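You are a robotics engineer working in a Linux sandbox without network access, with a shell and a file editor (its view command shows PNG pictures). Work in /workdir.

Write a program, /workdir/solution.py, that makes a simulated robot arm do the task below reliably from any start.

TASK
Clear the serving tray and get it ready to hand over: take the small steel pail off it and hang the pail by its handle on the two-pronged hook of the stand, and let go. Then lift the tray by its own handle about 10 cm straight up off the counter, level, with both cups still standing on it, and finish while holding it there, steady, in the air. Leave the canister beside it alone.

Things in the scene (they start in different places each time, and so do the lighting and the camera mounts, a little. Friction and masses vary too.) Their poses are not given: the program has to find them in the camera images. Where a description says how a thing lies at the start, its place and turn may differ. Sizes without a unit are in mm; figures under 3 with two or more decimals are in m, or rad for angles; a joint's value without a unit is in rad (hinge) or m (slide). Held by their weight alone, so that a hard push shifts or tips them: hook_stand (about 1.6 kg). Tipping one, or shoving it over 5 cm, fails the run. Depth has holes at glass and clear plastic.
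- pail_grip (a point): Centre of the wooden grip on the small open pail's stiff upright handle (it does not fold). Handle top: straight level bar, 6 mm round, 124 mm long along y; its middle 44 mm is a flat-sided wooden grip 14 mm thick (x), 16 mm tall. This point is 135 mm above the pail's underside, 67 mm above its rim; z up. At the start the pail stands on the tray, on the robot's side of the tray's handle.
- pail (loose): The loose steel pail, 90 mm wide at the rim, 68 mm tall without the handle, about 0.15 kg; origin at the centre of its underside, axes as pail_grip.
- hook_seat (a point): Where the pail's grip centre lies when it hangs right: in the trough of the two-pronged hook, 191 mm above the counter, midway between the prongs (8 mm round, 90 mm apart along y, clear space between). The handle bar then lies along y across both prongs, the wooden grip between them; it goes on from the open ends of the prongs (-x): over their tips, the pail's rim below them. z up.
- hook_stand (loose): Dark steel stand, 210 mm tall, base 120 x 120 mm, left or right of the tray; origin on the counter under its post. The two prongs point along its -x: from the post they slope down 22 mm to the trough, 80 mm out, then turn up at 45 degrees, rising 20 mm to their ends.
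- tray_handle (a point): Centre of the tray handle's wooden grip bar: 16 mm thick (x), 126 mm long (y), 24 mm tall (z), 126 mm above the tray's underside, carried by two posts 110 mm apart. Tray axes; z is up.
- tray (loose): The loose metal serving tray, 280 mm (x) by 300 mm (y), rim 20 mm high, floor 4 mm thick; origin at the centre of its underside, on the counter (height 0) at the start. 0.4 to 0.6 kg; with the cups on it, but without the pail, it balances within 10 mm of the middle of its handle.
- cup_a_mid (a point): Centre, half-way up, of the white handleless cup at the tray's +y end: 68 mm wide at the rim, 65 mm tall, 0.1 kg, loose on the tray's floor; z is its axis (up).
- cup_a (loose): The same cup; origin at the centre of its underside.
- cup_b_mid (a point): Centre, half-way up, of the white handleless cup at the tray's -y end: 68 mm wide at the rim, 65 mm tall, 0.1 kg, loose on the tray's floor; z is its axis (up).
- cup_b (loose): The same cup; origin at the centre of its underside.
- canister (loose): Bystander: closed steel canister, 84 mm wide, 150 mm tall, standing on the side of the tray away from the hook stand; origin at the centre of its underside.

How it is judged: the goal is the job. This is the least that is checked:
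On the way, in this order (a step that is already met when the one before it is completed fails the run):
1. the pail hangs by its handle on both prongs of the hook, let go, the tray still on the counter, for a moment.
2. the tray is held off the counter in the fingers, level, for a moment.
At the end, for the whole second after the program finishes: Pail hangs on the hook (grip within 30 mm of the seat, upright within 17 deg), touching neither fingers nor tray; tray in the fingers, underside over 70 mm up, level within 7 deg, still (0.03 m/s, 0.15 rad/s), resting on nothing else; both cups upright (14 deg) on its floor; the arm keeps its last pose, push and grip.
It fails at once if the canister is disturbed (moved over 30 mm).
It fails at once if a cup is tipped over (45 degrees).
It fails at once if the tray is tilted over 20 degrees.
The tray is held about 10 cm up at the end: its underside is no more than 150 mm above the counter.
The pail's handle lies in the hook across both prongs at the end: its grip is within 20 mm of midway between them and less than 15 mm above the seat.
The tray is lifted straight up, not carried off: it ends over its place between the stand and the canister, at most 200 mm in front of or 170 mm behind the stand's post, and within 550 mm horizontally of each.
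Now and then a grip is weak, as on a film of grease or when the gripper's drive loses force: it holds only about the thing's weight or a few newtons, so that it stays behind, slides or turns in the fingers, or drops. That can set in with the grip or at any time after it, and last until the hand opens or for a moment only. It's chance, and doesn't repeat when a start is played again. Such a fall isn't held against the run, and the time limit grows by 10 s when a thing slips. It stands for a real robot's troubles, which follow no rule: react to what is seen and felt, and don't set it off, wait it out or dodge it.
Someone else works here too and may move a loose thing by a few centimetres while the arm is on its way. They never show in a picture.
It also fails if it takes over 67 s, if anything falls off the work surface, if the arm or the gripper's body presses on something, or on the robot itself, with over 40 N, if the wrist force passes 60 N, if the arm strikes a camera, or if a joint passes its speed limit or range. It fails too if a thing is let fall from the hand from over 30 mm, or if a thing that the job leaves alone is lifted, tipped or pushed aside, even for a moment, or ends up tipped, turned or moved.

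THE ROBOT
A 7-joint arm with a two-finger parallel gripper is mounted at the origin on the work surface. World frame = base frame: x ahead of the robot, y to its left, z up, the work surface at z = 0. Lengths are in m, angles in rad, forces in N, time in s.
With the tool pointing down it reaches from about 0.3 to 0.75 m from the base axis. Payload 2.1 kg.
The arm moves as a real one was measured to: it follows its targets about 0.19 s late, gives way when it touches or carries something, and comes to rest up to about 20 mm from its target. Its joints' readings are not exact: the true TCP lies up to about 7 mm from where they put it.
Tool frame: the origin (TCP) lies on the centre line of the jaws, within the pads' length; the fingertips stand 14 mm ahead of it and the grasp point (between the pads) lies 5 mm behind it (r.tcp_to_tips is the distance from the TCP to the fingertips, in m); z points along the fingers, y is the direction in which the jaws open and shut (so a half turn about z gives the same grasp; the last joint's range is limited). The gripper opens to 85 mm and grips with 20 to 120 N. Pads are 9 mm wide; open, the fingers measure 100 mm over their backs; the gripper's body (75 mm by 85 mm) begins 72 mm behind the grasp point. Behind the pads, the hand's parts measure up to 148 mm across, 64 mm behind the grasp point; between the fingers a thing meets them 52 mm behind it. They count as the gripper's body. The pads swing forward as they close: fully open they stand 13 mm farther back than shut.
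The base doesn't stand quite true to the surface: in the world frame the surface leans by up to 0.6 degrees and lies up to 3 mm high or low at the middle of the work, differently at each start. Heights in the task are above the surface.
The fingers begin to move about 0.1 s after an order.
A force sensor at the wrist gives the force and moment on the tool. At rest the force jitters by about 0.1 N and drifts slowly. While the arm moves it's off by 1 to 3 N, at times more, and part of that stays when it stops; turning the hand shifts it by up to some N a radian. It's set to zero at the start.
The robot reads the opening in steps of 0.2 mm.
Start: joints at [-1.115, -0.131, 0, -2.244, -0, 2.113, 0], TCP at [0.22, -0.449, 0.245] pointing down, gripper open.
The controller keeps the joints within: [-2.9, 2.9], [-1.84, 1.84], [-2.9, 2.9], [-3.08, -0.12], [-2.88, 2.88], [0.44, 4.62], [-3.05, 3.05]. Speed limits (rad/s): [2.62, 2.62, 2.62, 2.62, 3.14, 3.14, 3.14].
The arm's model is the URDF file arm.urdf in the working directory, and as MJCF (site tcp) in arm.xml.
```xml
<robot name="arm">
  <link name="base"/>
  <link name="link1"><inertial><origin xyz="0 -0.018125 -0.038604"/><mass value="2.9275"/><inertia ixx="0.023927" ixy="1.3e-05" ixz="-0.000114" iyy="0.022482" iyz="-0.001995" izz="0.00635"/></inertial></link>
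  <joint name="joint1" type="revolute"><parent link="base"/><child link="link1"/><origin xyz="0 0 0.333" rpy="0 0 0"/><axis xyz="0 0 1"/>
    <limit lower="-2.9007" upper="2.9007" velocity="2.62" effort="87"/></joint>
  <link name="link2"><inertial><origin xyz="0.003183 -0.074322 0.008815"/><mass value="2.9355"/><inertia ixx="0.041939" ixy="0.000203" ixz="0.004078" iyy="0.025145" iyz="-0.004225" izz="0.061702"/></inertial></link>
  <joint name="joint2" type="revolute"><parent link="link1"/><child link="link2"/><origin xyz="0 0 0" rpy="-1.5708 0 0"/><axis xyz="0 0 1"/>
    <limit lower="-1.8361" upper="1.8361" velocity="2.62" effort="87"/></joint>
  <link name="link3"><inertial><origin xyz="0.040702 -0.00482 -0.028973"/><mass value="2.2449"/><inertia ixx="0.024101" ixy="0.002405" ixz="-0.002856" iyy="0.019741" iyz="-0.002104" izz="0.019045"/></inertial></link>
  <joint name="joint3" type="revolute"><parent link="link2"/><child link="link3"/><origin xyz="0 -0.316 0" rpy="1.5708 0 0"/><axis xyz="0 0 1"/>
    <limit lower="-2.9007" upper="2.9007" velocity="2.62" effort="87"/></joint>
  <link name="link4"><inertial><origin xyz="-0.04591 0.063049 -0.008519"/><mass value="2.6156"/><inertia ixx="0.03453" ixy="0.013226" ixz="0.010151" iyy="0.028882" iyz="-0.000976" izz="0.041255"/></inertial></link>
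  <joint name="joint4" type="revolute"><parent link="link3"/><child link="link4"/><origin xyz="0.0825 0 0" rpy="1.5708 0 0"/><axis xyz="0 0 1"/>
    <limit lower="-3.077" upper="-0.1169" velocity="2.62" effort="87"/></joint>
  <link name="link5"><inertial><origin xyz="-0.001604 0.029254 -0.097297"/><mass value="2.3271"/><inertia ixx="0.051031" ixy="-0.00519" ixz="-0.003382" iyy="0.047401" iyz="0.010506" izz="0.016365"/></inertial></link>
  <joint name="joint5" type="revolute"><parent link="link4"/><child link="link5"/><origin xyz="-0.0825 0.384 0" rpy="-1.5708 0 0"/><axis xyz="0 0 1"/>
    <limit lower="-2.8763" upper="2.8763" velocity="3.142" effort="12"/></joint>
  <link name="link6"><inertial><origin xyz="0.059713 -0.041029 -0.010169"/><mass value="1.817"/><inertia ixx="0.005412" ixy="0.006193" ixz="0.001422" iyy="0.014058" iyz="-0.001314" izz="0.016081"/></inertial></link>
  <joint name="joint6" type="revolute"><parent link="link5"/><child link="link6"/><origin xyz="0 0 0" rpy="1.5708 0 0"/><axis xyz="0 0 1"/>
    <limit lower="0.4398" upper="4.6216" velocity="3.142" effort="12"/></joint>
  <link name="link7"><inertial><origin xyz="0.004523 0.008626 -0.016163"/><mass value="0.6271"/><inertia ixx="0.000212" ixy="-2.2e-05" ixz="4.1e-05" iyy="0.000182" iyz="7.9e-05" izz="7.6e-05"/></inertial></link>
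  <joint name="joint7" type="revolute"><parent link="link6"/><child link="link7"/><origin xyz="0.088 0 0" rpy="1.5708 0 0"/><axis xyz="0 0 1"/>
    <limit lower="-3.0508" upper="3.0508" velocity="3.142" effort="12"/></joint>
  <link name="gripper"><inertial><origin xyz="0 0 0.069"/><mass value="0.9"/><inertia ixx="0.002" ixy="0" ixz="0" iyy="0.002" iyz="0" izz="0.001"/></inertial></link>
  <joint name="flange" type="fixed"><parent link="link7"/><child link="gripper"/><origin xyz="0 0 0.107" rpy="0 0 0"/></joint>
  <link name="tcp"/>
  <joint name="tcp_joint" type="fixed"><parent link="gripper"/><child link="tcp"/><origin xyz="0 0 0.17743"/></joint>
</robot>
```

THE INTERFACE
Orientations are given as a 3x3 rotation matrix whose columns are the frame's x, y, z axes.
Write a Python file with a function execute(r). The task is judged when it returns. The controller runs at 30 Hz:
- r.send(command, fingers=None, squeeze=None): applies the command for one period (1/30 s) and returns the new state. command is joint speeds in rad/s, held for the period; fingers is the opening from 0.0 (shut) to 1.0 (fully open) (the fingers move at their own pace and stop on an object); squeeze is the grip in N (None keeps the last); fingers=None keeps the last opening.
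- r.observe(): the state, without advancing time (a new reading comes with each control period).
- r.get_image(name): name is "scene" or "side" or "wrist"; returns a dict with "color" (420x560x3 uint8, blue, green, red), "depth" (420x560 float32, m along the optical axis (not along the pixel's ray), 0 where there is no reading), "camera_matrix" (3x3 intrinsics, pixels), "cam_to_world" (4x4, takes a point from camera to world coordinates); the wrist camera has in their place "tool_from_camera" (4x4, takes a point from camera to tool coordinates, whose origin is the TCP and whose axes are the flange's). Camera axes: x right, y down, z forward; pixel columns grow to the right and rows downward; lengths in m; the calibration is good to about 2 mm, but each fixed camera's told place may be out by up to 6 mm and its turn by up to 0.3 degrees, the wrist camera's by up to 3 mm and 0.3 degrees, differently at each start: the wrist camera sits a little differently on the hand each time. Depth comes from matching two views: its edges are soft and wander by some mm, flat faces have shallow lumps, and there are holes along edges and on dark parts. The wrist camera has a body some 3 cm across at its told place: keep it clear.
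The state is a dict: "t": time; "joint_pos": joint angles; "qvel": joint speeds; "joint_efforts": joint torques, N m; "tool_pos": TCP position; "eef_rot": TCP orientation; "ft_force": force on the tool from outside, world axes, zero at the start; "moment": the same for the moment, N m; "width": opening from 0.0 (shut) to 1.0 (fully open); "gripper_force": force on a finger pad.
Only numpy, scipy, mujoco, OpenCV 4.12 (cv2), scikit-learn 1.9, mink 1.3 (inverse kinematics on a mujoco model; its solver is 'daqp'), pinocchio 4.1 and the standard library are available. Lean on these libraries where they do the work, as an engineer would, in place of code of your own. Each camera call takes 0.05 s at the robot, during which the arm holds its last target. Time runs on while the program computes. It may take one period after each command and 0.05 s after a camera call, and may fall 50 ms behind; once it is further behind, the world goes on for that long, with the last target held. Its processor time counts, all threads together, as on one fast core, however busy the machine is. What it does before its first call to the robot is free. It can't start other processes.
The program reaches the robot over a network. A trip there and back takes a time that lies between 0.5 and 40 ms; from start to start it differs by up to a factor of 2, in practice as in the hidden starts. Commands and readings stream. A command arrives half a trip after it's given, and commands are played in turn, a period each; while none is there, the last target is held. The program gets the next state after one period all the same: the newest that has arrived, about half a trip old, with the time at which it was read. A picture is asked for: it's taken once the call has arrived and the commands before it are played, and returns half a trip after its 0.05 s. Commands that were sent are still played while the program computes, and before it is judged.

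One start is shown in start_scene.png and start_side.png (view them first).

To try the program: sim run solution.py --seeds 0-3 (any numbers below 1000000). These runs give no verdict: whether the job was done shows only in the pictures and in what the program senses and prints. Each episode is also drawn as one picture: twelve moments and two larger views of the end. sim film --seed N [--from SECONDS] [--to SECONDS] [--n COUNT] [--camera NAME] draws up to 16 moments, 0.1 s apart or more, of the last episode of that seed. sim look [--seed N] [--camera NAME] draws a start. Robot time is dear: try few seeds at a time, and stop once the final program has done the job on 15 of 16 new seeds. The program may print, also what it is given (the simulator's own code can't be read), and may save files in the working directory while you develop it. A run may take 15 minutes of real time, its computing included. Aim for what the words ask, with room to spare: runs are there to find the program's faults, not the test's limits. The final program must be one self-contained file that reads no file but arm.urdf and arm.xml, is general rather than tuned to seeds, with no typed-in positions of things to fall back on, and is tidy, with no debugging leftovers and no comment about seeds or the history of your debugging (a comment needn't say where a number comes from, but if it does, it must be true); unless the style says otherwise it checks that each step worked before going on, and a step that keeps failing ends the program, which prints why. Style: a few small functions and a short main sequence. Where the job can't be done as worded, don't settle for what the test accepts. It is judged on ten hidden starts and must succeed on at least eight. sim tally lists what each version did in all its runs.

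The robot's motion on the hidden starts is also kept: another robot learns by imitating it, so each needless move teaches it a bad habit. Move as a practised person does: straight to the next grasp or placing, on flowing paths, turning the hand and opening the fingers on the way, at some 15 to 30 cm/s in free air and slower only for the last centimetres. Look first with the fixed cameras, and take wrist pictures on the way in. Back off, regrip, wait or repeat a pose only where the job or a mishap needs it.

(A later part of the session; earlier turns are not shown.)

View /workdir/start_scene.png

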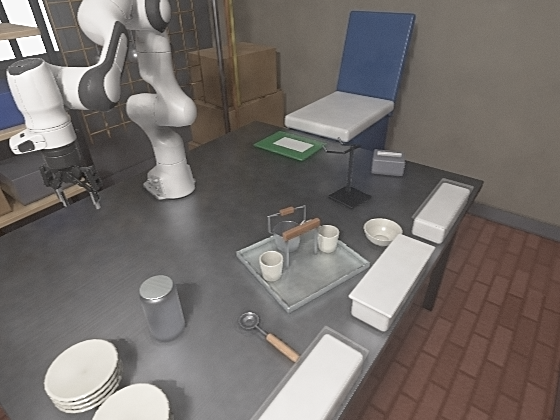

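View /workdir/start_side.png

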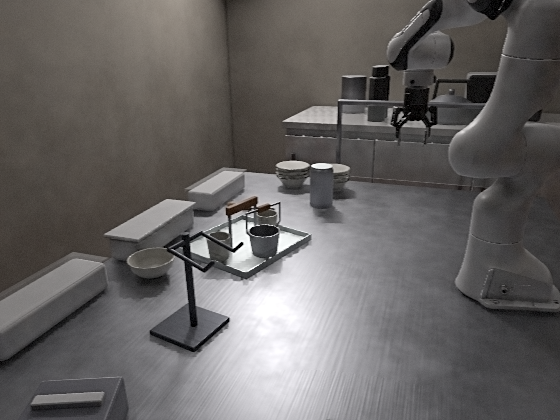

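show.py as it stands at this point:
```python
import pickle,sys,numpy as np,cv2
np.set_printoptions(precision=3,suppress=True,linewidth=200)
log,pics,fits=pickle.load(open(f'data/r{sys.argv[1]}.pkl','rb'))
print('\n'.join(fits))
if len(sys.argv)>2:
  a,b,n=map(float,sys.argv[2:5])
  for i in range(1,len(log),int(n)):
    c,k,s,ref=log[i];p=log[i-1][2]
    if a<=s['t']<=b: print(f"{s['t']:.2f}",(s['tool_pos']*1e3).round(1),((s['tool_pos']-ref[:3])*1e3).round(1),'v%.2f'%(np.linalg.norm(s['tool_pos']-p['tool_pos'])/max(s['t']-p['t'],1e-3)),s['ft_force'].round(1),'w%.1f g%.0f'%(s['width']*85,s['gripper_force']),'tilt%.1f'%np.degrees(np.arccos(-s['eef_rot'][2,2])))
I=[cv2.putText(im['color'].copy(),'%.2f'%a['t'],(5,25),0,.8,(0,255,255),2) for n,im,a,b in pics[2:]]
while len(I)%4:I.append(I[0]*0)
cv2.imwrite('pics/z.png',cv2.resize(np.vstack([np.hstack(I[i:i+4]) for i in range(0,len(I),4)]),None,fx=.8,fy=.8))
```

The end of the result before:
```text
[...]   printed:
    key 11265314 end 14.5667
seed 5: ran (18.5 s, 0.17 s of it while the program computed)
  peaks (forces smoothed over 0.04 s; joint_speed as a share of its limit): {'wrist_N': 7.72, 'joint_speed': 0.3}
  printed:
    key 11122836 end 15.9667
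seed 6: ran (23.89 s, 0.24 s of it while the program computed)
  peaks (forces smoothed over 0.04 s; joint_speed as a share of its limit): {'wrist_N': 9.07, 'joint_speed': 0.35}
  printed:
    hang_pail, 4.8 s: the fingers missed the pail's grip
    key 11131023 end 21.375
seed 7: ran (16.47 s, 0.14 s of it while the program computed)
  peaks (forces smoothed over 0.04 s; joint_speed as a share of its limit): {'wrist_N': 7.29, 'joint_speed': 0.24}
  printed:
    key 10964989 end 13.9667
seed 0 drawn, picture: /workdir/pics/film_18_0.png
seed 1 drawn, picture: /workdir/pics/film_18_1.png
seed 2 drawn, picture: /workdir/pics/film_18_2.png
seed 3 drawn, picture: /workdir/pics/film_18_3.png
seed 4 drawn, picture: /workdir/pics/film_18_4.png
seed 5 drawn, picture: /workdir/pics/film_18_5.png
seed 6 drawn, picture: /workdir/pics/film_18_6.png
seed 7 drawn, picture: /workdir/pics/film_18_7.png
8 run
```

```bash
cd /workdir; python3 show.py 11237392 4 10.5 3; cp pics/z.png pics/z2.png; python3 show.py 11131023 0 22 4;python3 show.py 11131023 4.4 5 1 | tail -18
```

View /workdir/pics/z2.png

View /workdir/pics/z.png

```text
0.24 pail [ 0.4792  0.0128  0.1306 -0.3382 -0.019   0.0421] rel [ 259.4  461.1 -112.6] 49ms
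0.29 tray [ 0.5577  0.0014  0.1247 -0.1091 -0.0098  0.0085] rel [ 337.9  449.7 -118.5] 58ms
0.29 hook [ 0.4824 -0.2651  0.1855 -0.0644  0.005  -0.0096] rel [262.6 183.2 -57.7] 35ms
2.41 pail [ 0.4783  0.0028  0.1407 -0.3077 -0.0207 -0.0006] rel [  26.1   32.5 -122.4] 21ms
2.89 pail [ 0.4771  0.0048  0.1411 -0.3082 -0.0074  0.001 ] rel [ -1.4  -0.5 -58.5] 14ms
4.22 tray [ 0.5607 -0.0115  0.1292 -0.1193  0.0049  0.0159] rel [ 83.1 -15.7  -2.4] 35ms
4.78 pail [ 0.4832  0.0064  0.1731 -0.311  -0.0185  0.0132] rel [1.2 2.  0.1] 20ms
5.88 hook [ 0.4703 -0.2913  0.1852  0.1844 -0.0174 -0.0103] rel [  65.2 -110.9  -33.3] 25ms
6.53 pail [ 0.4115 -0.2707  0.2218  0.089  -0.0043  0.0095] rel [-0.5  9.3 10.4] 19ms
6.53 hook [ 0.4718 -0.2796  0.1947 -0.1002  0.0215  0.04  ] rel [ 59.9   0.5 -16.8] 20ms
7.04 pail [ 0.4178 -0.2892  0.224   0.0782  0.0044  0.0153] rel [-0.7 -1.   9.3] 26ms
7.04 hook [ 0.4812 -0.2827  0.1964 -0.0615 -0.0274 -0.0113] rel [ 62.7   5.5 -18.3] 16ms
7.29 pail [ 0.4229 -0.2794  0.2294 -0.0341 -0.0011  0.0124] rel [-0.5  1.   8.3] 23ms
7.29 hook [ 0.4831 -0.2807  0.1981 -0.0962 -0.0052 -0.0019] rel [ 59.7  -0.3 -23.1] 17ms
9.41 hook [ 0.4654 -0.2719  0.1978 -0.0472 -0.031  -0.01  ] rel [-24.   13.6 -23.5] 20ms
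9.41 pail [ 0.4736 -0.2812  0.1931 -0.0374  0.0682 -0.0034] rel [-15.8   4.3 -28.1] 18ms
10.72 tray [ 0.562  -0.0131  0.1282 -0.1284 -0.0149 -0.0056] rel [  14.9   32.4 -148.5] 24ms
11.26 tray [ 0.5592 -0.0344  0.1299 -0.1297 -0.0002 -0.0312] rel [ -1.2 -16.4 -56.6] 28ms
11.57 tray [ 0.5612 -0.0085  0.129  -0.1262 -0.0145 -0.0028] rel [  1.3  12.1 -38.3] 22ms
11.96 tray [ 0.5617 -0.0066  0.1284 -0.1215 -0.0134 -0.004 ] rel [  1.6  22.2 -40.4] 28ms
13.74 tray [ 0.5678  0.0066  0.1337 -0.1245  0.0079  0.0262] rel [ 3.9 13.6  3.5] 38ms
14.95 tray [ 0.5655  0.0147  0.2291 -0.1208 -0.0046  0.0047] rel [ 4.1 21.6  8. ] 34ms
4.03 [477.3   4.1 131.4] [ 0.2 -0.7 -2.3] v0.00 [-0.3 -0.5 -0. ] w31.5 g0 tilt0.3
4.12 [477.4   4.1 131.4] [ 0.3 -0.7 -2.2] v0.00 [-1.1 -0.5  0.2] w16.5 g0 tilt0.3
4.22 [477.7   4.2 131.6] [ 0.5 -0.6 -2.1] v0.00 [-0.2 -0.3  0.4] w12.3 g49 tilt0.2
4.33 [477.7   4.2 131.6] [ 0.6 -0.6 -8.7] v0.00 [-0.6 -0.4  0.6] w12.3 g49 tilt0.2
4.42 [477.9   4.2 132.1] [  0.8  -0.6 -22.8] v0.01 [-1.2 -0.5 -2.3] w12.3 g49 tilt0.2
4.53 [480.6   4.2 136.9] [  3.4  -0.6 -33.9] v0.08 [-1.2 -0.2 -2.1] w12.3 g49 tilt0.3
4.62 [482.6   4.2 148.1] [  5.5  -0.6 -38.7] v0.13 [-0.3 -1.1 -1.9] w12.3 g49 tilt0.6
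4.81 [481.5   4.4 179.3] [  4.8   0.5 -23. ] v0.18 [ 0.6  0.7 -2. ] w12.3 g49 tilt0.4
4.91 [480.5   4.5 195.9] [  7.6   8.4 -17.9] v0.15 [-0.3 -0.8 -1.1] w12.3 g49 tilt0.7
5.01 [478.2   4.1 206.9] [ 12.8  23.2 -13.2] v0.10 [-0.  -0.3 -1.9] w12.3 g49 tilt0.8
5.11 [472.3  -0.6 213.2] [17.6 40.5 -7.7] v0.11 [-0.1  0.  -2. ] w12.3 g49 tilt0.2
5.21 [466.4 -13.6 215.1] [23.6 51.7 -4.1] v0.17 [ 0.   0.5 -2.5] w12.3 g49 tilt0.4
5.31 [460.3 -35.4 215.1] [29.5 54.3 -2.4] v0.25 [-0.1  1.4 -3.7] w12.3 g49 tilt0.5
5.41 [451.5 -62.2 215.9] [31.8 52.2  0.1] v0.29 [-0.9  1.4 -2.1] w12.3 g49 tilt0.4
5.51 [439.3 -89.2 217.3] [24.5 52.3  2. ] v0.30 [-2.  -0.6 -1.4] w12.3 g49 tilt0.3
5.61 [ 425.8 -114.2  217.9] [14.  55.1  2.8] v0.27 [-1.7  0.4 -1.1] w12.3 g49 tilt0.2
5.71 [ 416.6 -138.1  218.8] [ 7.6 58.8  4. ] v0.25 [ 0.8 -0.5 -0.8] w12.3 g49 tilt0.1
5.81 [ 410.1 -162.1  219. ] [ 3.6 59.1  4.2] v0.25 [ 0.2  0.1 -2.6] w12.3 g49 tilt0.4
5.98 [ 400.1 -203.   217.6] [-6.5 36.   3. ] v0.21 [-0.7 -2.  -1.5] w12.3 g49 tilt0.7
6.08 [ 399.  -218.9  216.7] [-9.6 34.4  2.2] v0.15 [-1.9 -0.7 -1.4] w12.3 g49 tilt0.6
6.18 [ 402.  -233.8  216.3] [-8.8 33.3  1.9] v0.16 [-0.6  0.7 -1.3] w12.3 g49 tilt0.6
6.28 [ 406.1 -248.3  215.3] [-7.  32.7  1. ] v0.14 [-0.2 -0.9 -1.5] w12.3 g49 tilt0.5
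6.38 [ 409.3 -261.2  213.4] [-5.6 31.6 -0.9] v0.13 [-0.4  0.3 -2.4] w12.3 g49 tilt0.4
6.56 [ 412.4 -284.2  211.4] [-3.5 14.1 -3. ] v0.13 [ 1.2 -1.1 -2.3] w12.3 g49 tilt0.2
6.66 [ 413.4 -293.8  211.4] [-3.   3.9 -4.1] v0.08 [-0.8 -1.6 -2.1] w12.3 g49 tilt0.1
6.76 [ 415.  -298.3  212.2] [-1.5 -7.1 -5.4] v0.04 [ 0.3 -1.1 -2. ] w12.3 g49 tilt0.1
6.86 [ 416.4 -297.5  213.8] [ -0.1 -14.2  -6. ] v0.03 [ 0.4 -0.9 -0.7] w12.3 g49 tilt0.0
6.96 [ 417.  -292.9  213.9] [  0.6 -14.3  -7.2] v0.05 [ 0.1 -0.3 -1.5] w12.3 g49 tilt0.4
7.14 [ 420.7 -283.5  216.9] [ 0.9 -5.1 -5.4] v0.05 [ 1.4  0.1 -0.8] w12.3 g49 tilt0.6
7.33 [ 423.9 -280.   221.8] [-0.7 -0.2 -1.4] v0.03 [-0.4 -0.2 -1.2] w12.3 g49 tilt0.1
7.42 [ 424.5 -279.3  222.5] [-7.6  0.6 -1.3] v0.01 [-0.2 -0.3 -1.2] w12.3 g49 tilt0.1
7.53 [ 424.7 -279.   222.6] [-15.3   0.8  -1.8] v0.01 [-0.1 -0.4 -1.4] w12.3 g49 tilt0.1
7.62 [ 427.2 -278.1  223.5] [-20.7   1.8  -1.1] v0.04 [-0.7 -0.6 -1.5] w12.3 g49 tilt0.2
7.72 [ 433.  -277.   225.5] [-22.8   3.5   1.7] v0.07 [-0.9 -0.7 -2.3] w12.3 g49 tilt0.3
7.83 [ 441.7 -276.3  227.1] [-22.    4.8   4.2] v0.09 [-1.4 -0.7 -0.7] w12.3 g49 tilt0.4
7.92 [ 451.7 -276.6  226.8] [-20.    5.1   5. ] v0.10 [-0.7 -0.4 -0.7] w12.3 g49 tilt0.4
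8.03 [ 461.2 -277.7  224.5] [-17.7   4.6   4.5] v0.10 [-0.2 -0.3 -0.8] w12.3 g49 tilt0.3
8.12 [ 469.5 -279.4  221.4] [-11.6   3.    8.2] v0.09 [ 0.4  0.  -0.7] w12.3 g49 tilt0.1
8.22 [ 476.5 -281.4  218.3] [-5.8  1.2 12.9] v0.07 [ 0.2 -0.9 -0.7] w12.3 g49 tilt0.0
8.32 [ 478.4 -281.4  212.4] [-4.9  1.3 15. ] v0.07 [ 0.  -0.4 -1.1] w12.3 g49 tilt0.5
8.43 [ 478.8 -280.7  204.6] [-5.3  2.  12.9] v0.08 [ 0.2 -0.8 -1.4] w12.3 g49 tilt1.0
8.53 [ 481.4 -281.3  197.6] [-3.   1.5  8.2] v0.07 [ 0.5 -0.6 -1.7] w12.3 g49 tilt0.9
8.62 [ 484.3 -282.3  191.9] [-0.2  0.4  3.1] v0.06 [ 0.1 -0.6 -2.2] w12.3 g49 tilt0.7
8.72 [ 485.7 -283.1  188.4] [ 1.3 -0.4 -0.4] v0.03 [ 0.6 -0.5 -2.5] w12.3 g49 tilt0.6
8.82 [ 486.  -283.6  187.2] [ 1.5 -0.8 -1.5] v0.01 [ 0.  -0.7 -0.5] w16.9 g0 tilt0.6
8.93 [ 486.3 -284.1  187.4] [ 1.9 -1.3 -1.3] v0.00 [-0.4 -0.3  0.1] w31.7 g0 tilt0.4
9.03 [ 486.5 -284.3  187.5] [ 2.1 -1.6 -4.5] v0.00 [-0.6 -0.5 -0.3] w45.5 g0 tilt0.4
9.12 [ 486.6 -284.3  187.8] [  2.2  -1.6 -17.5] v0.01 [-0.3 -0.7 -1. ] w45.9 g0 tilt0.4
9.22 [ 488.2 -285.1  192.5] [  3.8  -2.4 -35.9] v0.08 [ 0.  -0.4 -3.1] w45.9 g0 tilt0.1
9.32 [ 489.5 -285.7  204.6] [  5.1  -3.  -51.1] v0.15 [ 0.4 -0.3 -1.8] w45.9 g0 tilt0.5
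9.51 [ 489.  -285.   245.6] [  3.2  -7.  -32.8] v0.24 [-0.6 -1.9  0.5] w45.9 g0 tilt0.8
9.61 [ 487.6 -283.6  265.5] [ -1.5 -17.2 -28.6] v0.19 [-0.4 -1.8 -0.3] w45.9 g0 tilt0.9
9.71 [ 486.2 -278.7  283.1] [ -7.9 -30.4 -19.3] v0.18 [ 0.5 -2.5  0.2] w45.9 g0 tilt0.7
9.81 [ 488.8 -269.1  296.8] [-12.1 -44.8  -6.3] v0.17 [-0.3 -2.2  0.3] w45.9 g0 tilt0.6
9.91 [ 493.3 -252.1  301.6] [-15.  -54.4   1.4] v0.20 [-1.2 -2.1  0.6] w45.9 g0 tilt0.3
10.01 [ 503.2 -230.   301.8] [-12.7 -59.    4.7] v0.26 [-1.4 -0.3  1.5] w45.9 g0 tilt0.2
10.11 [ 513.3 -203.4  300.3] [-10.1 -59.2   6.4] v0.29 [ 0.5 -1.5 -0. ] w45.9 g0 tilt0.0
10.21 [ 520.9 -175.2  298. ] [-10.  -57.7   7.3] v0.29 [-0.2 -0.9  0.2] w45.9 g0 tilt0.3
10.31 [ 525.3 -147.1  294. ] [-13.2 -56.5   6.4] v0.28 [ 0.5 -0.8  0. ] w45.9 g0 tilt0.8
10.41 [ 529.5 -120.7  288.3] [-16.4 -56.3   4.9] v0.27 [-0.8 -0.7 -0.6] w45.9 g0 tilt1.0
0.24 pail [ 0.5945 -0.0327  0.1382 -1.474   0.0117  0.0041] rel [ 374.7  415.6 -105. ] 56ms
0.29 tray [ 0.6673 -0.0488  0.1294 -0.1734 -0.002  -0.0001] rel [ 447.5  399.5 -113.8] 61ms
0.29 hook [ 0.3637  0.3955  0.1957  0.2536 -0.0032  0.0081] rel [143.9 843.9 -47.5] 42ms
2.56 pail [ 0.6041 -0.0437  0.145  -1.4743 -0.0098 -0.0902] rel [  44.7   27.5 -124.3] 20ms
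3.06 pail [ 0.5996 -0.0394  0.1475 -1.7645 -0.0264 -0.0809] rel [  1.6   4.9 -54.3] 22ms
3.49 pail [ 0.6013 -0.0386  0.1464 -1.8686 -0.0208 -0.0716] rel [ -5.6   8.9 -39. ] 23ms
5.72 pail [ 0.5862 -0.0282  0.1386 -0.1801 -0.0279  0.0252] rel [-14.8  10.8 -71.8] 55ms
7.45 pail [ 0.5886 -0.0379  0.1472 -0.2838 -0.0083 -0.0161] rel [ -0.2  -9.  -32. ] 18ms
7.79 pail [ 0.5885 -0.0376  0.1473 -0.2823 -0.0043 -0.0222] rel [ -0.   -7.4 -33.5] 18ms
9.56 tray [ 0.67   -0.0579  0.1347 -0.1986 -0.0104 -0.018 ] rel [ 82.2 -19.6  -3.9] 33ms
10.12 pail [ 0.5924 -0.0362  0.1834 -0.2829 -0.0233 -0.0153] rel [ 0.3  2.1 -1.7] 22ms
12.09 hook [ 0.3613  0.3901  0.1934  0.0929 -0.0337 -0.0272] rel [ 56.9 100.6 -34.5] 19ms
12.53 pail [ 0.2969  0.3603  0.2292  0.1812 -0.0118 -0.0136] rel [-3.8 -5.2  5.8] 20ms
12.53 hook [ 0.3608  0.3894  0.2034  0.2252  0.0269 -0.0707] rel [ 60.1  23.9 -20. ] 25ms
15.20 hook [ 0.3676  0.3947  0.2048  0.1902 -0.0354  0.0022] rel [  0.9   3.3 -25.4] 22ms
15.20 pail [ 0.3729  0.3919  0.1994  0.1983  0.0004 -0.0069] rel [  6.2   0.5 -30.8] 16ms
17.43 tray [ 0.6691 -0.0581  0.1349 -0.2051 -0.0052 -0.0146] rel [  22.8  -32.  -143. ] 26ms
17.93 tray [ 0.6756 -0.0351  0.1346 -0.2017  0.0032  0.0166] rel [  2.4  18.3 -60.2] 27ms
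18.24 tray [ 0.6752 -0.0319  0.1342 -0.2079 -0.0084  0.0003] rel [  1.9  17.5 -42.4] 24ms
20.14 tray [ 0.6825 -0.0092  0.1416 -0.1985  0.0021  0.0669] rel [ 4.  20.9  2.9] 34ms
21.34 tray [ 0.6787 -0.0083  0.2352 -0.2025 -0.0063  0.0654] rel [ 3.4 22.6  7.3] 27ms
0.36 [ 219.8 -448.3  243.2] [-2.1 -2.3 -0.2] v0.00 [-0.1 -0.  -0. ] w84.9 g0 tilt0.2
0.49 [ 220.5 -448.3  243.1] [-14.1 -16.5  -1.3] v0.01 [-1.  -0.7 -0.3] w74.1 g0 tilt0.2
0.62 [ 227.9 -442.8  241.6] [-28.9 -35.5  -4.6] v0.11 [-0.9 -0.9 -0.3] w54.2 g0 tilt0.3
0.76 [ 246.2 -426.1  240.3] [-34.3 -45.   -7.9] v0.23 [-2.  -1.5  2.1] w45.9 g0 tilt0.5
0.89 [ 270.2 -400.5  241.6] [-34.  -45.8  -8.6] v0.28 [ 0.7 -0.4  0.3] w45.9 g0 tilt0.5
1.02 [ 294.  -371.8  245.3] [-33.9 -43.4  -6.8] v0.28 [-0.3  0.6 -0.6] w45.9 g0 tilt0.1
1.16 [ 315.8 -343.8  249.6] [-35.9 -41.8  -4.5] v0.26 [1.  0.5 0.6] w45.9 g0 tilt0.2
1.29 [ 337.7 -318.4  253.4] [-37.8 -42.7  -2.7] v0.25 [ 0.4 -1.6  0.1] w45.9 g0 tilt0.5
1.43 [ 360.4 -292.8  254.9] [-38.8 -43.5  -3.1] v0.26 [-0.7  0.4  0.3] w45.9 g0 tilt0.6
1.56 [ 381.6 -264.5  255.1] [-41.3 -41.5  -4.9] v0.27 [-0.6 -1.3  1.5] w45.9 g0 tilt0.5
1.69 [ 403.7 -237.1  257.8] [-42.9 -40.4  -4.1] v0.26 [-2.9  0.2 -0.4] w45.9 g0 tilt0.6
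1.82 [ 427.6 -211.9  261.8] [-42.8 -41.6  -2.1] v0.26 [-1.8 -0.1  0.2] w45.9 g0 tilt0.7
1.96 [ 451.8 -187.2  264.2] [-42.3 -43.2  -1.7] v0.26 [-1.8 -0.3 -0.8] w45.9 g0 tilt0.6
2.09 [ 475.8 -161.5  264.6] [-42.  -43.9  -3.2] v0.26 [-2.1  1.  -0. ] w45.9 g0 tilt0.4
2.23 [ 499.7 -135.1  265.4] [-41.9 -43.8  -4.4] v0.27 [-0.8 -0.1 -1. ] w45.9 g0 tilt0.3
2.36 [ 523.3 -108.8  267.7] [-41.3 -43.   -0.9] v0.27 [-2.5  0.5  0.1] w45.9 g0 tilt0.2
2.49 [547.2 -83.2 270.1] [-36.1 -38.2  17.8] v0.26 [-1.4 -1.4  1.4] w45.9 g0 tilt0.4
2.69 [576.4 -51.9 260. ] [-18.3 -16.   29. ] v0.17 [-1.5  0.8  0.5] w45.9 g0 tilt0.2
2.83 [587.6 -42.  243.9] [-11.9  -3.6  33.6] v0.17 [-1.6 -0.7  2.8] w45.9 g0 tilt0.3
2.96 [594.  -40.6 219.4] [-8.9  1.6 27.5] v0.20 [-2.5 -0.7 -0.7] w45.9 g0 tilt0.8
3.16 [601.5 -47.2 188.7] [-2.3 -3.7  5.1] v0.12 [-1.5  0.7 -0.6] w45.9 g0 tilt1.1
3.29 [604.2 -48.2 181.6] [ 2.1 -6.4 -2.7] v0.03 [-1.7 -0.5 -0.8] w45.9 g0 tilt0.9
3.42 [606.3 -48.2 183. ] [ 6.2 -8.3 -3.9] v0.03 [-2.   0.2 -0. ] w45.9 g0 tilt0.4
3.62 [606.5 -45.1 188.9] [ 6.3 -5.8  8.1] v0.03 [-2.  -0.3  1.3] w45.9 g0 tilt0.1
3.76 [602.4 -42.9 184.9] [ 1.8 -3.9 13.1] v0.07 [-1.3 -0.8  0.7] w45.9 g0 tilt0.3
3.89 [597.8 -41.4 175.9] [-3.1 -2.6 14. ] v0.07 [-1.5  0.5 -0.2] w45.9 g0 tilt0.6
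4.03 [597.5 -41.2 167.9] [-3.6 -2.4 16.5] v0.06 [-1.6 -0.4  0.2] w45.9 g0 tilt0.4
4.16 [599.4 -41.1 159.5] [-1.8 -2.4 17.1] v0.07 [-1.   0.2  0.3] w45.9 g0 tilt0.1
4.29 [601.1 -40.8 149.9] [-0.1 -2.2 10.6] v0.07 [-0.9  0.3  1. ] w45.9 g0 tilt0.1
4.42 [601.5 -40.4 141.4] [ 0.2 -1.8  2.4] v0.05 [-1.3  0.5  0.3] w45.9 g0 tilt0.2
4.56 [601.3 -40.1 137.6] [ 0.1 -1.5 -1.3] v0.01 [-1.1 -0.3  0.1] w45.9 g0 tilt0.2
4.69 [601.7 -40.  138.1] [ 0.4 -1.4 -0.9] v0.02 [-1.4 -0.2  0.4] w38.0 g40 tilt0.1
4.83 [601.6 -39.9 138.1] [ 0.3 -1.2 -4.2] v0.00 [-1.8 -0.2  1.3] w38.0 g40 tilt0.1
4.96 [602.  -39.9 138.8] [  0.7  -1.2 -21.5] v0.02 [-1.5  0.2 -1.3] w45.7 g0 tilt0.1
5.09 [606.3 -39.9 149.4] [  5.1  -1.3 -32.1] v0.12 [-1.  -0.5 -1.1] w45.9 g0 tilt0.8
5.22 [607.  -39.7 169.2] [  5.7  -1.1 -29.5] v0.16 [-2.1 -0.3 -0.8] w45.9 g0 tilt1.0
5.36 [604.4 -39.4 191.5] [  3.1  -0.8 -13.2] v0.16 [-0.1  0.4 -0.9] w45.9 g0 tilt0.7
5.49 [602.6 -39.3 206.9] [ 1.3 -0.6  1. ] v0.08 [-0.8 -0.5  1.6] w45.9 g0 tilt0.8
5.85 [600.6 -39.  210.2] [-0.  -0.8  5.4] v0.00 [-1.4 -0.5  0.2] w45.9 g0 tilt0.5
5.98 [600.5 -37.5 209.3] [ 1.1 -0.1  6.7] v0.02 [-1.3  0.5  0.6] w45.9 g0 tilt0.4
6.12 [599.4 -35.9 205.8] [1.3 0.5 5.5] v0.03 [-2.2 -0.5  0.6] w45.9 g0 tilt0.1
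6.25 [598.  -35.7 202.5] [ 1.1 -0.1  4.6] v0.02 [-1.7  0.1  1.1] w45.9 g0 tilt0.3
6.38 [596.5 -35.6 200.5] [ 0.9 -0.9  4.8] v0.02 [-2.2  0.2  0.6] w45.9 g0 tilt0.4
6.52 [596.1 -35.4 198.1] [ 1.8 -1.5  4.7] v0.02 [-2.2 -0.4 -0.3] w45.9 g0 tilt0.3
6.65 [595.2 -34.4 195.1] [ 2.2 -1.4  4. ] v0.03 [-2.9 -1.  -0.5] w45.9 g0 tilt0.3
6.78 [594. -33. 192.] [ 2.1 -0.9  3.2] v0.03 [-1.9 -0.5  0.9] w45.9 g0 tilt0.3
6.92 [593.  -32.1 189.4] [ 2.4 -0.8  2.9] v0.02 [-2.3 -1.9  0.6] w45.9 g0 tilt0.3
7.05 [592.1 -31.5 187. ] [ 2.8 -1.2  2.8] v0.02 [-2.6 -0.7  0.7] w45.9 g0 tilt0.3
7.18 [591.1 -30.9 184.5] [ 3.  -1.4  2.6] v0.02 [-1.5 -1.6 -0.1] w45.9 g0 tilt0.2
7.32 [589.9 -30.  181.8] [ 3.1 -1.3  2.1] v0.02 [-2.5 -1.   0.9] w45.9 g0 tilt0.3
7.52 [588.3 -28.5 178.1] [ 1.9  0.8 -1.4] v0.02 [-2.1 -2.7 -0.6] w45.9 g0 tilt0.3
7.65 [587.7 -28.4 177.2] [ 0.1  6.1 -6.8] v0.00 [-1.8 -2.  -0.4] w45.9 g0 tilt0.3
7.86 [589.1 -32.5 183.5] [ 0.6  5.3 -1.4] v0.06 [-1.9 -1.9  0.1] w45.9 g0 tilt0.3
7.99 [589.5 -37.1 186.3] [ 0.9  0.9 10.8] v0.03 [-2.  -2.2  0.4] w45.9 g0 tilt0.6
8.12 [585.1 -39.5 179.8] [-3.4 -1.7 15. ] v0.09 [-2.5 -2.7  0.8] w45.9 g0 tilt0.1
8.26 [581.8 -39.3 168.8] [-6.7 -1.7 14.6] v0.08 [-1.7 -1.9 -0.9] w45.9 g0 tilt0.9
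8.39 [584.3 -39.5 158.2] [-4.2 -1.9 13.8] v0.08 [-2.4 -2.3 -0.1] w45.9 g0 tilt0.6
8.53 [586.3 -39.6 148.3] [-2.2 -2.   7.8] v0.07 [-2.3 -1.9  0.1] w45.9 g0 tilt0.4
8.66 [586.2 -39.4 140.9] [-2.3 -1.8  1.1] v0.04 [-2.2 -2.3 -0. ] w45.9 g0 tilt0.4
8.79 [586.4 -39.  138.3] [-2.1 -1.4 -1.5] v0.01 [-1.9 -1.9 -0. ] w45.9 g0 tilt0.4
8.93 [587.1 -38.7 138.4] [-1.3 -1.1 -1.4] v0.01 [-2.3 -2.   0.3] w45.9 g0 tilt0.3
9.06 [587.4 -38.6 138.5] [-1.1 -1.  -1.3] v0.00 [-2.3 -2.3  0.2] w45.9 g0 tilt0.2
9.19 [587.4 -38.5 138.5] [-1.  -0.9 -1.3] v0.00 [-2.3 -2.1  0.1] w45.9 g0 tilt0.2
9.32 [587.5 -38.4 138.5] [-0.9 -0.8 -1.3] v0.00 [-2.  -2.3 -0. ] w35.2 g0 tilt0.2
9.46 [587.6 -38.3 138.5] [-0.9 -0.7 -1.3] v0.00 [-1.8 -2.3  0.4] w15.2 g0 tilt0.2
9.59 [587.7 -38.3 138.5] [-0.7 -0.7 -2.4] v0.00 [-2.2 -2.2 -0.3] w12.1 g49 tilt0.1
9.72 [587.8 -38.3 138.7] [ -0.7  -0.7 -17.2] v0.00 [-2.4 -1.9 -1.9] w12.1 g49 tilt0.1
9.86 [591.2 -38.5 144.9] [  2.7  -0.9 -32.1] v0.09 [-2.3 -1.6 -3. ] w12.1 g49 tilt0.5
9.99 [593.8 -38.5 162. ] [  5.3  -0.9 -36.3] v0.15 [-2.4 -2.1 -2.8] w12.1 g49 tilt0.9
10.19 [590.9 -38.2 197.3] [  4.4  -2.7 -20.7] v0.18 [-2.4 -2.1 -1. ] w12.1 g49 tilt0.6
10.32 [588.8 -36.9 215.2] [ 14.  -13.9 -14.4] v0.11 [-1.8 -2.8 -0.4] w12.1 g49 tilt0.7
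10.46 [581.5 -29.5 222.8] [ 28.2 -29.5  -9.5] v0.10 [-1.9 -2.8 -0.9] w12.1 g49 tilt0.1
10.59 [573.  -12.7 225.4] [ 44.6 -39.2  -6.2] v0.18 [-1.1 -4.4 -1.3] w12.1 g49 tilt0.3
10.72 [553.8  12.7 228. ] [ 50.4 -40.4  -2.8] v0.27 [-0.4 -3.2 -2.6] w12.1 g49 tilt0.7
10.86 [526.3  40.4 231.1] [ 48.  -39.3   1.1] v0.30 [-1.4 -2.9 -0.4] w12.1 g49 tilt0.8
10.99 [496.1  66.7 231.6] [ 42.9 -39.7   2.5] v0.29 [-2.1 -2.  -0.8] w12.1 g49 tilt0.5
11.12 [467.6  91.3 229.4] [ 39.3 -41.8   1.1] v0.28 [-2.6 -2.6  0.2] w13.4 g11 tilt0.4
11.26 [442.3 116.4 226.8] [ 39.1 -43.4  -0.6] v0.26 [-2.2 -3.3 -2.2] w11.5 g53 tilt0.4
11.39 [418.8 142.9 225.6] [ 40.6 -43.5  -1.1] v0.27 [-2.5 -2.2 -1.4] w11.5 g53 tilt0.4
11.53 [394.4 170.  225.3] [ 41.2 -43.1  -0.5] v0.28 [-1.1 -2.  -0.4] w11.5 g53 tilt0.3
11.66 [368.8 196.3 225. ] [ 39.8 -44.   -0.1] v0.27 [-0.6 -3.8 -1.5] w11.5 g53 tilt0.2
11.79 [343.4 222.1 224.5] [ 28.4 -52.   -0.3] v0.27 [-1.7 -3.6 -0.6] w11.5 g53 tilt0.2
11.93 [324.7 251.7 226. ] [ 20.  -58.1   1.2] v0.26 [-0.6 -3.4 -1. ] w11.5 g54 tilt0.6
12.12 [301.  297.3 228.3] [  4.6 -43.8   3.6] v0.25 [-2.2 -2.9 -0.6] w11.5 g54 tilt1.2
12.26 [293.8 322.8 228.2] [ -3.8 -39.7   4.3] v0.17 [-2.7 -3.2 -1.1] w11.5 g54 tilt1.0
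12.39 [295.  345.2 226.6] [ -8.3 -32.2   3.6] v0.17 [-2.2 -2.2 -1.2] w11.5 g54 tilt0.8
12.60 [303.5 372.  221.6] [ -4.1 -10.9  -1.9] v0.10 [-1.1 -2.9 -1.4] w11.5 g54 tilt0.3
12.73 [308.1 378.7 218.9] [-7.3 -4.  -8.3] v0.05 [-2.6 -2.4 -1.9] w11.5 g54 tilt0.1
12.87 [313.3 380.3 220.5] [-10.2  -1.6 -10.7] v0.05 [-2.7 -2.3 -1.8] w11.5 g54 tilt0.1
13.00 [317.4 380.9 226.3] [-15.   -1.2  -7.3] v0.06 [-2.4 -3.1 -1.8] w11.5 g54 tilt0.2
13.13 [323.8 381.2 232.9] [-19.   -2.8   0.1] v0.08 [-1.  -1.9 -1.1] w11.5 g54 tilt0.4
13.27 [334.7 380.8 235.4] [-18.4  -5.2   3.5] v0.09 [-2.2 -3.  -1.6] w11.5 g54 tilt0.5
13.40 [346.5 381.1 233.1] [-14.8  -6.4   4.5] v0.09 [-1.6 -3.1 -1.9] w11.5 g54 tilt0.3
13.53 [356.7 383.8 229.2] [-6.1 -4.  10.8] v0.08 [-1.3 -1.8 -1.5] w11.5 g54 tilt0.1
13.67 [359.9 384.6 220.9] [-3.7 -3.4 13.1] v0.08 [-1.2 -3.  -1.9] w11.5 g54 tilt0.6
13.80 [361.4 385.7 210.9] [-2.6 -2.3  9.7] v0.07 [-1.4 -3.  -1.2] w11.5 g54 tilt1.0
13.93 [365.8 388.8 204.7] [1.7 0.7 5.2] v0.05 [-0.8 -2.6 -1.2] w11.5 g54 tilt0.4
14.07 [367.9 389.5 202. ] [3.8 1.4 2.6] v0.02 [-0.6 -2.4 -0.1] w11.5 g54 tilt0.2
14.20 [368.1 389.5 201.3] [4.  1.5 1.9] v0.00 [-0.1 -2.4  1. ] w11.5 g54 tilt0.1
14.33 [368.2 389.8 200.8] [4.1 1.7 1.4] v0.00 [-0.  -2.6  0.9] w11.5 g54 tilt0.0
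14.47 [368.2 389.9 200.6] [4.1 1.8 1.2] v0.00 [ 0.4 -2.5  1.4] w11.5 g54 tilt0.0
14.60 [368.2 389.9 200.5] [4.1 1.9 1.1] v0.00 [ 0.3 -2.5  1.4] w11.5 g54 tilt0.0
14.73 [366.4 389.4 198.8] [ 2.3  1.3 -0.6] v0.03 [-1.  -2.6 -0.2] w27.5 g0 tilt0.2
14.87 [363.6 388.7 196.4] [-0.5  0.6 -9.7] v0.02 [-2.  -3.1 -0.1] w45.5 g0 tilt0.5
15.00 [364.5 389.8 200. ] [  0.4   1.8 -30.5] v0.07 [-2.5 -3.1 -0.6] w45.9 g0 tilt0.1
15.13 [366.9 391.9 216.9] [  2.8   3.8 -49.7] v0.17 [-1.1 -1.4 -1.4] w45.9 g0 tilt0.7
15.33 [365.8 390.2 260.7] [ -2.8   8.7 -34.4] v0.21 [-2.1 -3.1  0.5] w45.9 g0 tilt0.9
15.47 [365.4 386.  285.7] [-14.8  21.4 -25.4] v0.19 [-3.1 -2.1 -0.5] w45.9 g0 tilt0.8
15.60 [372.3 375.5 306.1] [-26.1  37.4  -8.1] v0.18 [-1.8 -1.6  0.1] w45.9 g0 tilt0.7
15.73 [386.8 354.3 312.4] [-32.4  46.5   0.2] v0.23 [-2.5 -1.8  1. ] w45.9 g0 tilt0.3
15.87 [409.2 326.9 312. ] [-30.9  49.7   2.2] v0.28 [-1.4 -3.7 -1. ] w45.9 g0 tilt0.2
16.00 [431.4 296.3 311.4] [-29.6  49.5   4. ] v0.28 [-1.8 -2.7  1.3] w45.9 g0 tilt0.1
16.13 [449.9 264.8 309.2] [-32.   48.6   4.2] v0.27 [-2.2 -2.6  1.5] w45.9 g0 tilt0.2
16.27 [467.2 234.1 308.4] [-35.7  48.4   5.8] v0.26 [-1.1 -3.4 -0.7] w45.9 g0 tilt0.2
16.40 [485.1 203.6 305.8] [-38.7  48.4   5.6] v0.27 [-1.4 -3.1  0.6] w45.9 g0 tilt0.1
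16.53 [505.1 173.3 302.4] [-39.6  48.6   4.5] v0.28 [-2.4 -3.3  0.8] w45.9 g0 tilt0.1
16.67 [526.7 143.5 299.1] [-38.9  49.3   3.6] v0.28 [-0.4 -3.3  0.2] w45.9 g0 tilt0.0
16.80 [548.7 113.7 295.4] [-37.9  50.1   2.3] v0.28 [-1.8 -2.   0.1] w45.9 g0 tilt0.0
16.93 [570.   83.9 291.6] [-37.5  50.7   0.9] v0.28 [-1.7 -2.5  1.3] w45.9 g0 tilt0.1
17.07 [590.8  53.6 289.5] [-37.7  51.    1.1] v0.27 [-3.8 -3.2  0.6] w45.9 g0 tilt0.1
17.20 [611.   23.3 288.8] [-36.6  48.7   8.7] v0.27 [-2.  -2.5  0. ] w45.9 g0 tilt0.1
17.33 [632.2  -6.4 286. ] [-29.2  39.   28.9] v0.28 [-3.3 -1.7 -0.2] w45.9 g0 tilt0.3
17.53 [655.7 -40.8 262.5] [-12.   14.   32.9] v0.22 [-0.5 -3.3 -0.2] w45.9 g0 tilt0.2
17.67 [662.1 -50.1 237.3] [-6.5  6.5 29.4] v0.21 [-2.7 -2.2 -1.3] w45.9 g0 tilt1.0
17.80 [669.1 -52.9 212.6] [ 0.1  4.7 25.6] v0.18 [-1.2 -2.6 -0.6] w45.9 g0 tilt1.0
18.00 [673.2 -54.  187.8] [ 3.3  1.2 13.2] v0.10 [-2.3 -2.3 -0.6] w45.9 g0 tilt0.6
18.13 [671.7 -54.  179.2] [ -2.  -12.    6.5] v0.05 [-2.  -3.1 -0.3] w45.9 g0 tilt0.5
18.34 [673.7 -42.6 176.4] [-1.7 -7.7  6.9] v0.07 [-2.9 -2.7 -0.2] w45.9 g0 tilt0.4
18.48 [675.  -35.2 175.3] [-0.3 -2.1 16. ] v0.06 [-1.9 -1.8  1.3] w45.9 g0 tilt0.3
18.61 [675.6 -29.6 166.5] [ 0.4  2.7 17.9] v0.09 [-1.2 -1.4  0.5] w45.9 g0 tilt0.4
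18.74 [675.5 -28.6 153.2] [ 0.2  3.5 15.2] v0.10 [-1.7 -2.5  0.3] w45.9 g0 tilt0.5
18.88 [675.8 -29.5 141.3] [ 0.6  2.4 11.6] v0.08 [-2.5 -2.5 -0.6] w45.9 g0 tilt0.5
19.01 [675.8 -30.2 132.7] [0.6 1.7 5.8] v0.05 [-2.9 -1.9  0.3] w45.9 g0 tilt0.4
19.14 [675.5 -30.3 128.4] [0.3 1.6 1.7] v0.02 [-2.4 -2.1 -0.2] w45.9 g0 tilt0.4
19.27 [675.5 -30.3 127.1] [0.3 1.5 0.4] v0.00 [-2.  -2.2 -0.2] w45.9 g0 tilt0.3
19.41 [675.6 -30.7 127. ] [0.4 1.2 0.3] v0.00 [-2.  -2.1  0.4] w35.2 g0 tilt0.3
19.54 [675.8 -30.8 127. ] [0.6 1.  0.3] v0.00 [-4.  -2.   8.8] w15.4 g14 tilt0.3
19.68 [676.1 -30.9 127.3] [ 0.9  1.  -0.5] v0.00 [-3.2 -2.2  3. ] w12.7 g98 tilt0.2
19.81 [676.1 -30.9 127.5] [  0.7   0.7 -11.8] v0.00 [-1.4 -2.6 -3.2] w12.7 g98 tilt0.2
19.94 [676.6 -30.9 128.2] [  0.9   0.3 -24.4] v0.01 [-2.4 -2.3 -7.9] w12.5 g98 tilt0.2
20.07 [678.2 -30.4 133. ] [  2.1   0.5 -32.9] v0.06 [-1.8 -1.9 -8.7] w12.5 g98 tilt0.4
20.27 [678.6 -29.6 155.1] [  2.5   1.3 -24.2] v0.13 [-2.5 -2.3 -7.9] w12.5 g98 tilt0.3
20.41 [677.8 -29.8 171.6] [  1.7   1.1 -21. ] v0.12 [-1.6 -2.  -7.6] w12.5 g98 tilt0.4
20.54 [676.6 -30.3 185.1] [  0.5   0.5 -20.8] v0.09 [-2.4 -2.5 -6.4] w12.5 g98 tilt0.3
20.68 [675.8 -30.7 194.8] [ -0.3   0.2 -24. ] v0.07 [-2.8 -2.1 -8.2] w12.5 g98 tilt0.2
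20.81 [675.8 -30.6 205.4] [ -0.2   0.3 -19.9] v0.09 [-2.7 -2.3 -7.8] w12.5 g98 tilt0.1
20.94 [676.5 -30.4 217.5] [ 0.4  0.5 -9.1] v0.09 [-1.7 -1.9 -6.8] w12.5 g98 tilt0.1
21.07 [676.7 -30.5 226.2] [ 0.6  0.4 -0.6] v0.05 [-1.7 -2.4 -7.1] w12.5 g98 tilt0.2
21.21 [676.  -30.7 228.2] [-0.1  0.2  1.4] v0.01 [-1.9 -2.2 -8. ] w12.5 g98 tilt0.2
21.41 [675.2 -30.9 227.9] [-0.9  0.   1.2] v0.00 [-2.  -2.4 -7.9] w12.5 g98 tilt0.0
21.54 [675.1 -30.9 227.9] [-1.   0.   1.1] v0.00 [-2.  -2.2 -7.5] w12.5 g98 tilt0.0
21.68 [675.1 -30.8 227.9] [-1.   0.1  1.1] v0.00 [-1.9 -2.2 -7.6] w12.5 g98 tilt0.0
21.81 [675.1 -30.8 227.9] [-1.   0.1  1.1] v0.00 [-2.1 -2.4 -7.6] w12.5 g98 tilt0.0
21.94 [675.1 -30.8 227.9] [-1.   0.1  1.1] v0.00 [-1.7 -2.2 -7.3] w12.5 g98 tilt0.0
4.42 [601.5 -40.4 141.4] [ 0.2 -1.8  2.4] v0.05 [-1.3  0.5  0.3] w45.9 g0 tilt0.2
4.46 [601.4 -40.3 139.9] [ 0.1 -1.7  1. ] v0.04 [-0.9  0.2 -0.1] w45.9 g0 tilt0.2
4.49 [601.4 -40.3 138.8] [ 0.1 -1.6 -0.1] v0.03 [-0.7 -0.4 -0.1] w45.9 g0 tilt0.2
4.53 [601.3 -40.2 138.1] [ 0.1 -1.5 -0.9] v0.02 [-1.2 -0.5  0.4] w45.9 g0 tilt0.2
4.56 [601.3 -40.1 137.6] [ 0.1 -1.5 -1.3] v0.01 [-1.1 -0.3  0.1] w45.9 g0 tilt0.2
4.59 [601.3 -40.  137.5] [ 0.  -1.4 -1.5] v0.01 [-1.  -0.4  0.2] w45.9 g0 tilt0.2
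4.62 [601.3 -40.  137.5] [ 0.1 -1.4 -1.5] v0.00 [-0.8 -0.2  0.3] w44.6 g0 tilt0.2
4.66 [601.4 -40.  137.5] [ 0.1 -1.4 -1.5] v0.00 [-2.7 -0.7  6.3] w40.1 g14 tilt0.2
4.69 [601.7 -40.  138.1] [ 0.4 -1.4 -0.9] v0.02 [-1.4 -0.2  0.4] w38.0 g40 tilt0.1
4.72 [601.7 -39.9 138.2] [ 0.5 -1.3 -0.7] v0.01 [-0.8 -0.  -0.9] w38.0 g40 tilt0.1
4.76 [601.6 -39.9 138.1] [ 0.3 -1.2 -0.9] v0.01 [-1.7 -0.1  0.5] w38.0 g40 tilt0.1
4.79 [601.6 -39.9 138.1] [ 0.3 -1.2 -2. ] v0.00 [-1.8 -0.4  1.4] w38.0 g40 tilt0.1
4.83 [601.6 -39.9 138.1] [ 0.3 -1.2 -4.2] v0.00 [-1.8 -0.2  1.3] w38.0 g40 tilt0.1
4.86 [601.6 -39.9 138.1] [ 0.3 -1.2 -7.6] v0.00 [-1.8 -0.5  1.4] w38.0 g40 tilt0.1
4.89 [601.6 -39.9 138.1] [  0.3  -1.2 -12. ] v0.00 [-0.9 -0.1 -1. ] w39.6 g14 tilt0.1
4.92 [601.6 -39.9 138.1] [  0.4  -1.2 -16.9] v0.00 [-1.1 -0.  -0.6] w44.0 g0 tilt0.1
4.96 [602.  -39.9 138.8] [  0.7  -1.2 -21.5] v0.02 [-1.5  0.2 -1.3] w45.7 g0 tilt0.1
4.99 [602.7 -39.9 140.2] [  1.5  -1.2 -25.3] v0.05 [-1.2 -0.3 -1.6] w45.9 g0 tilt0.1
```

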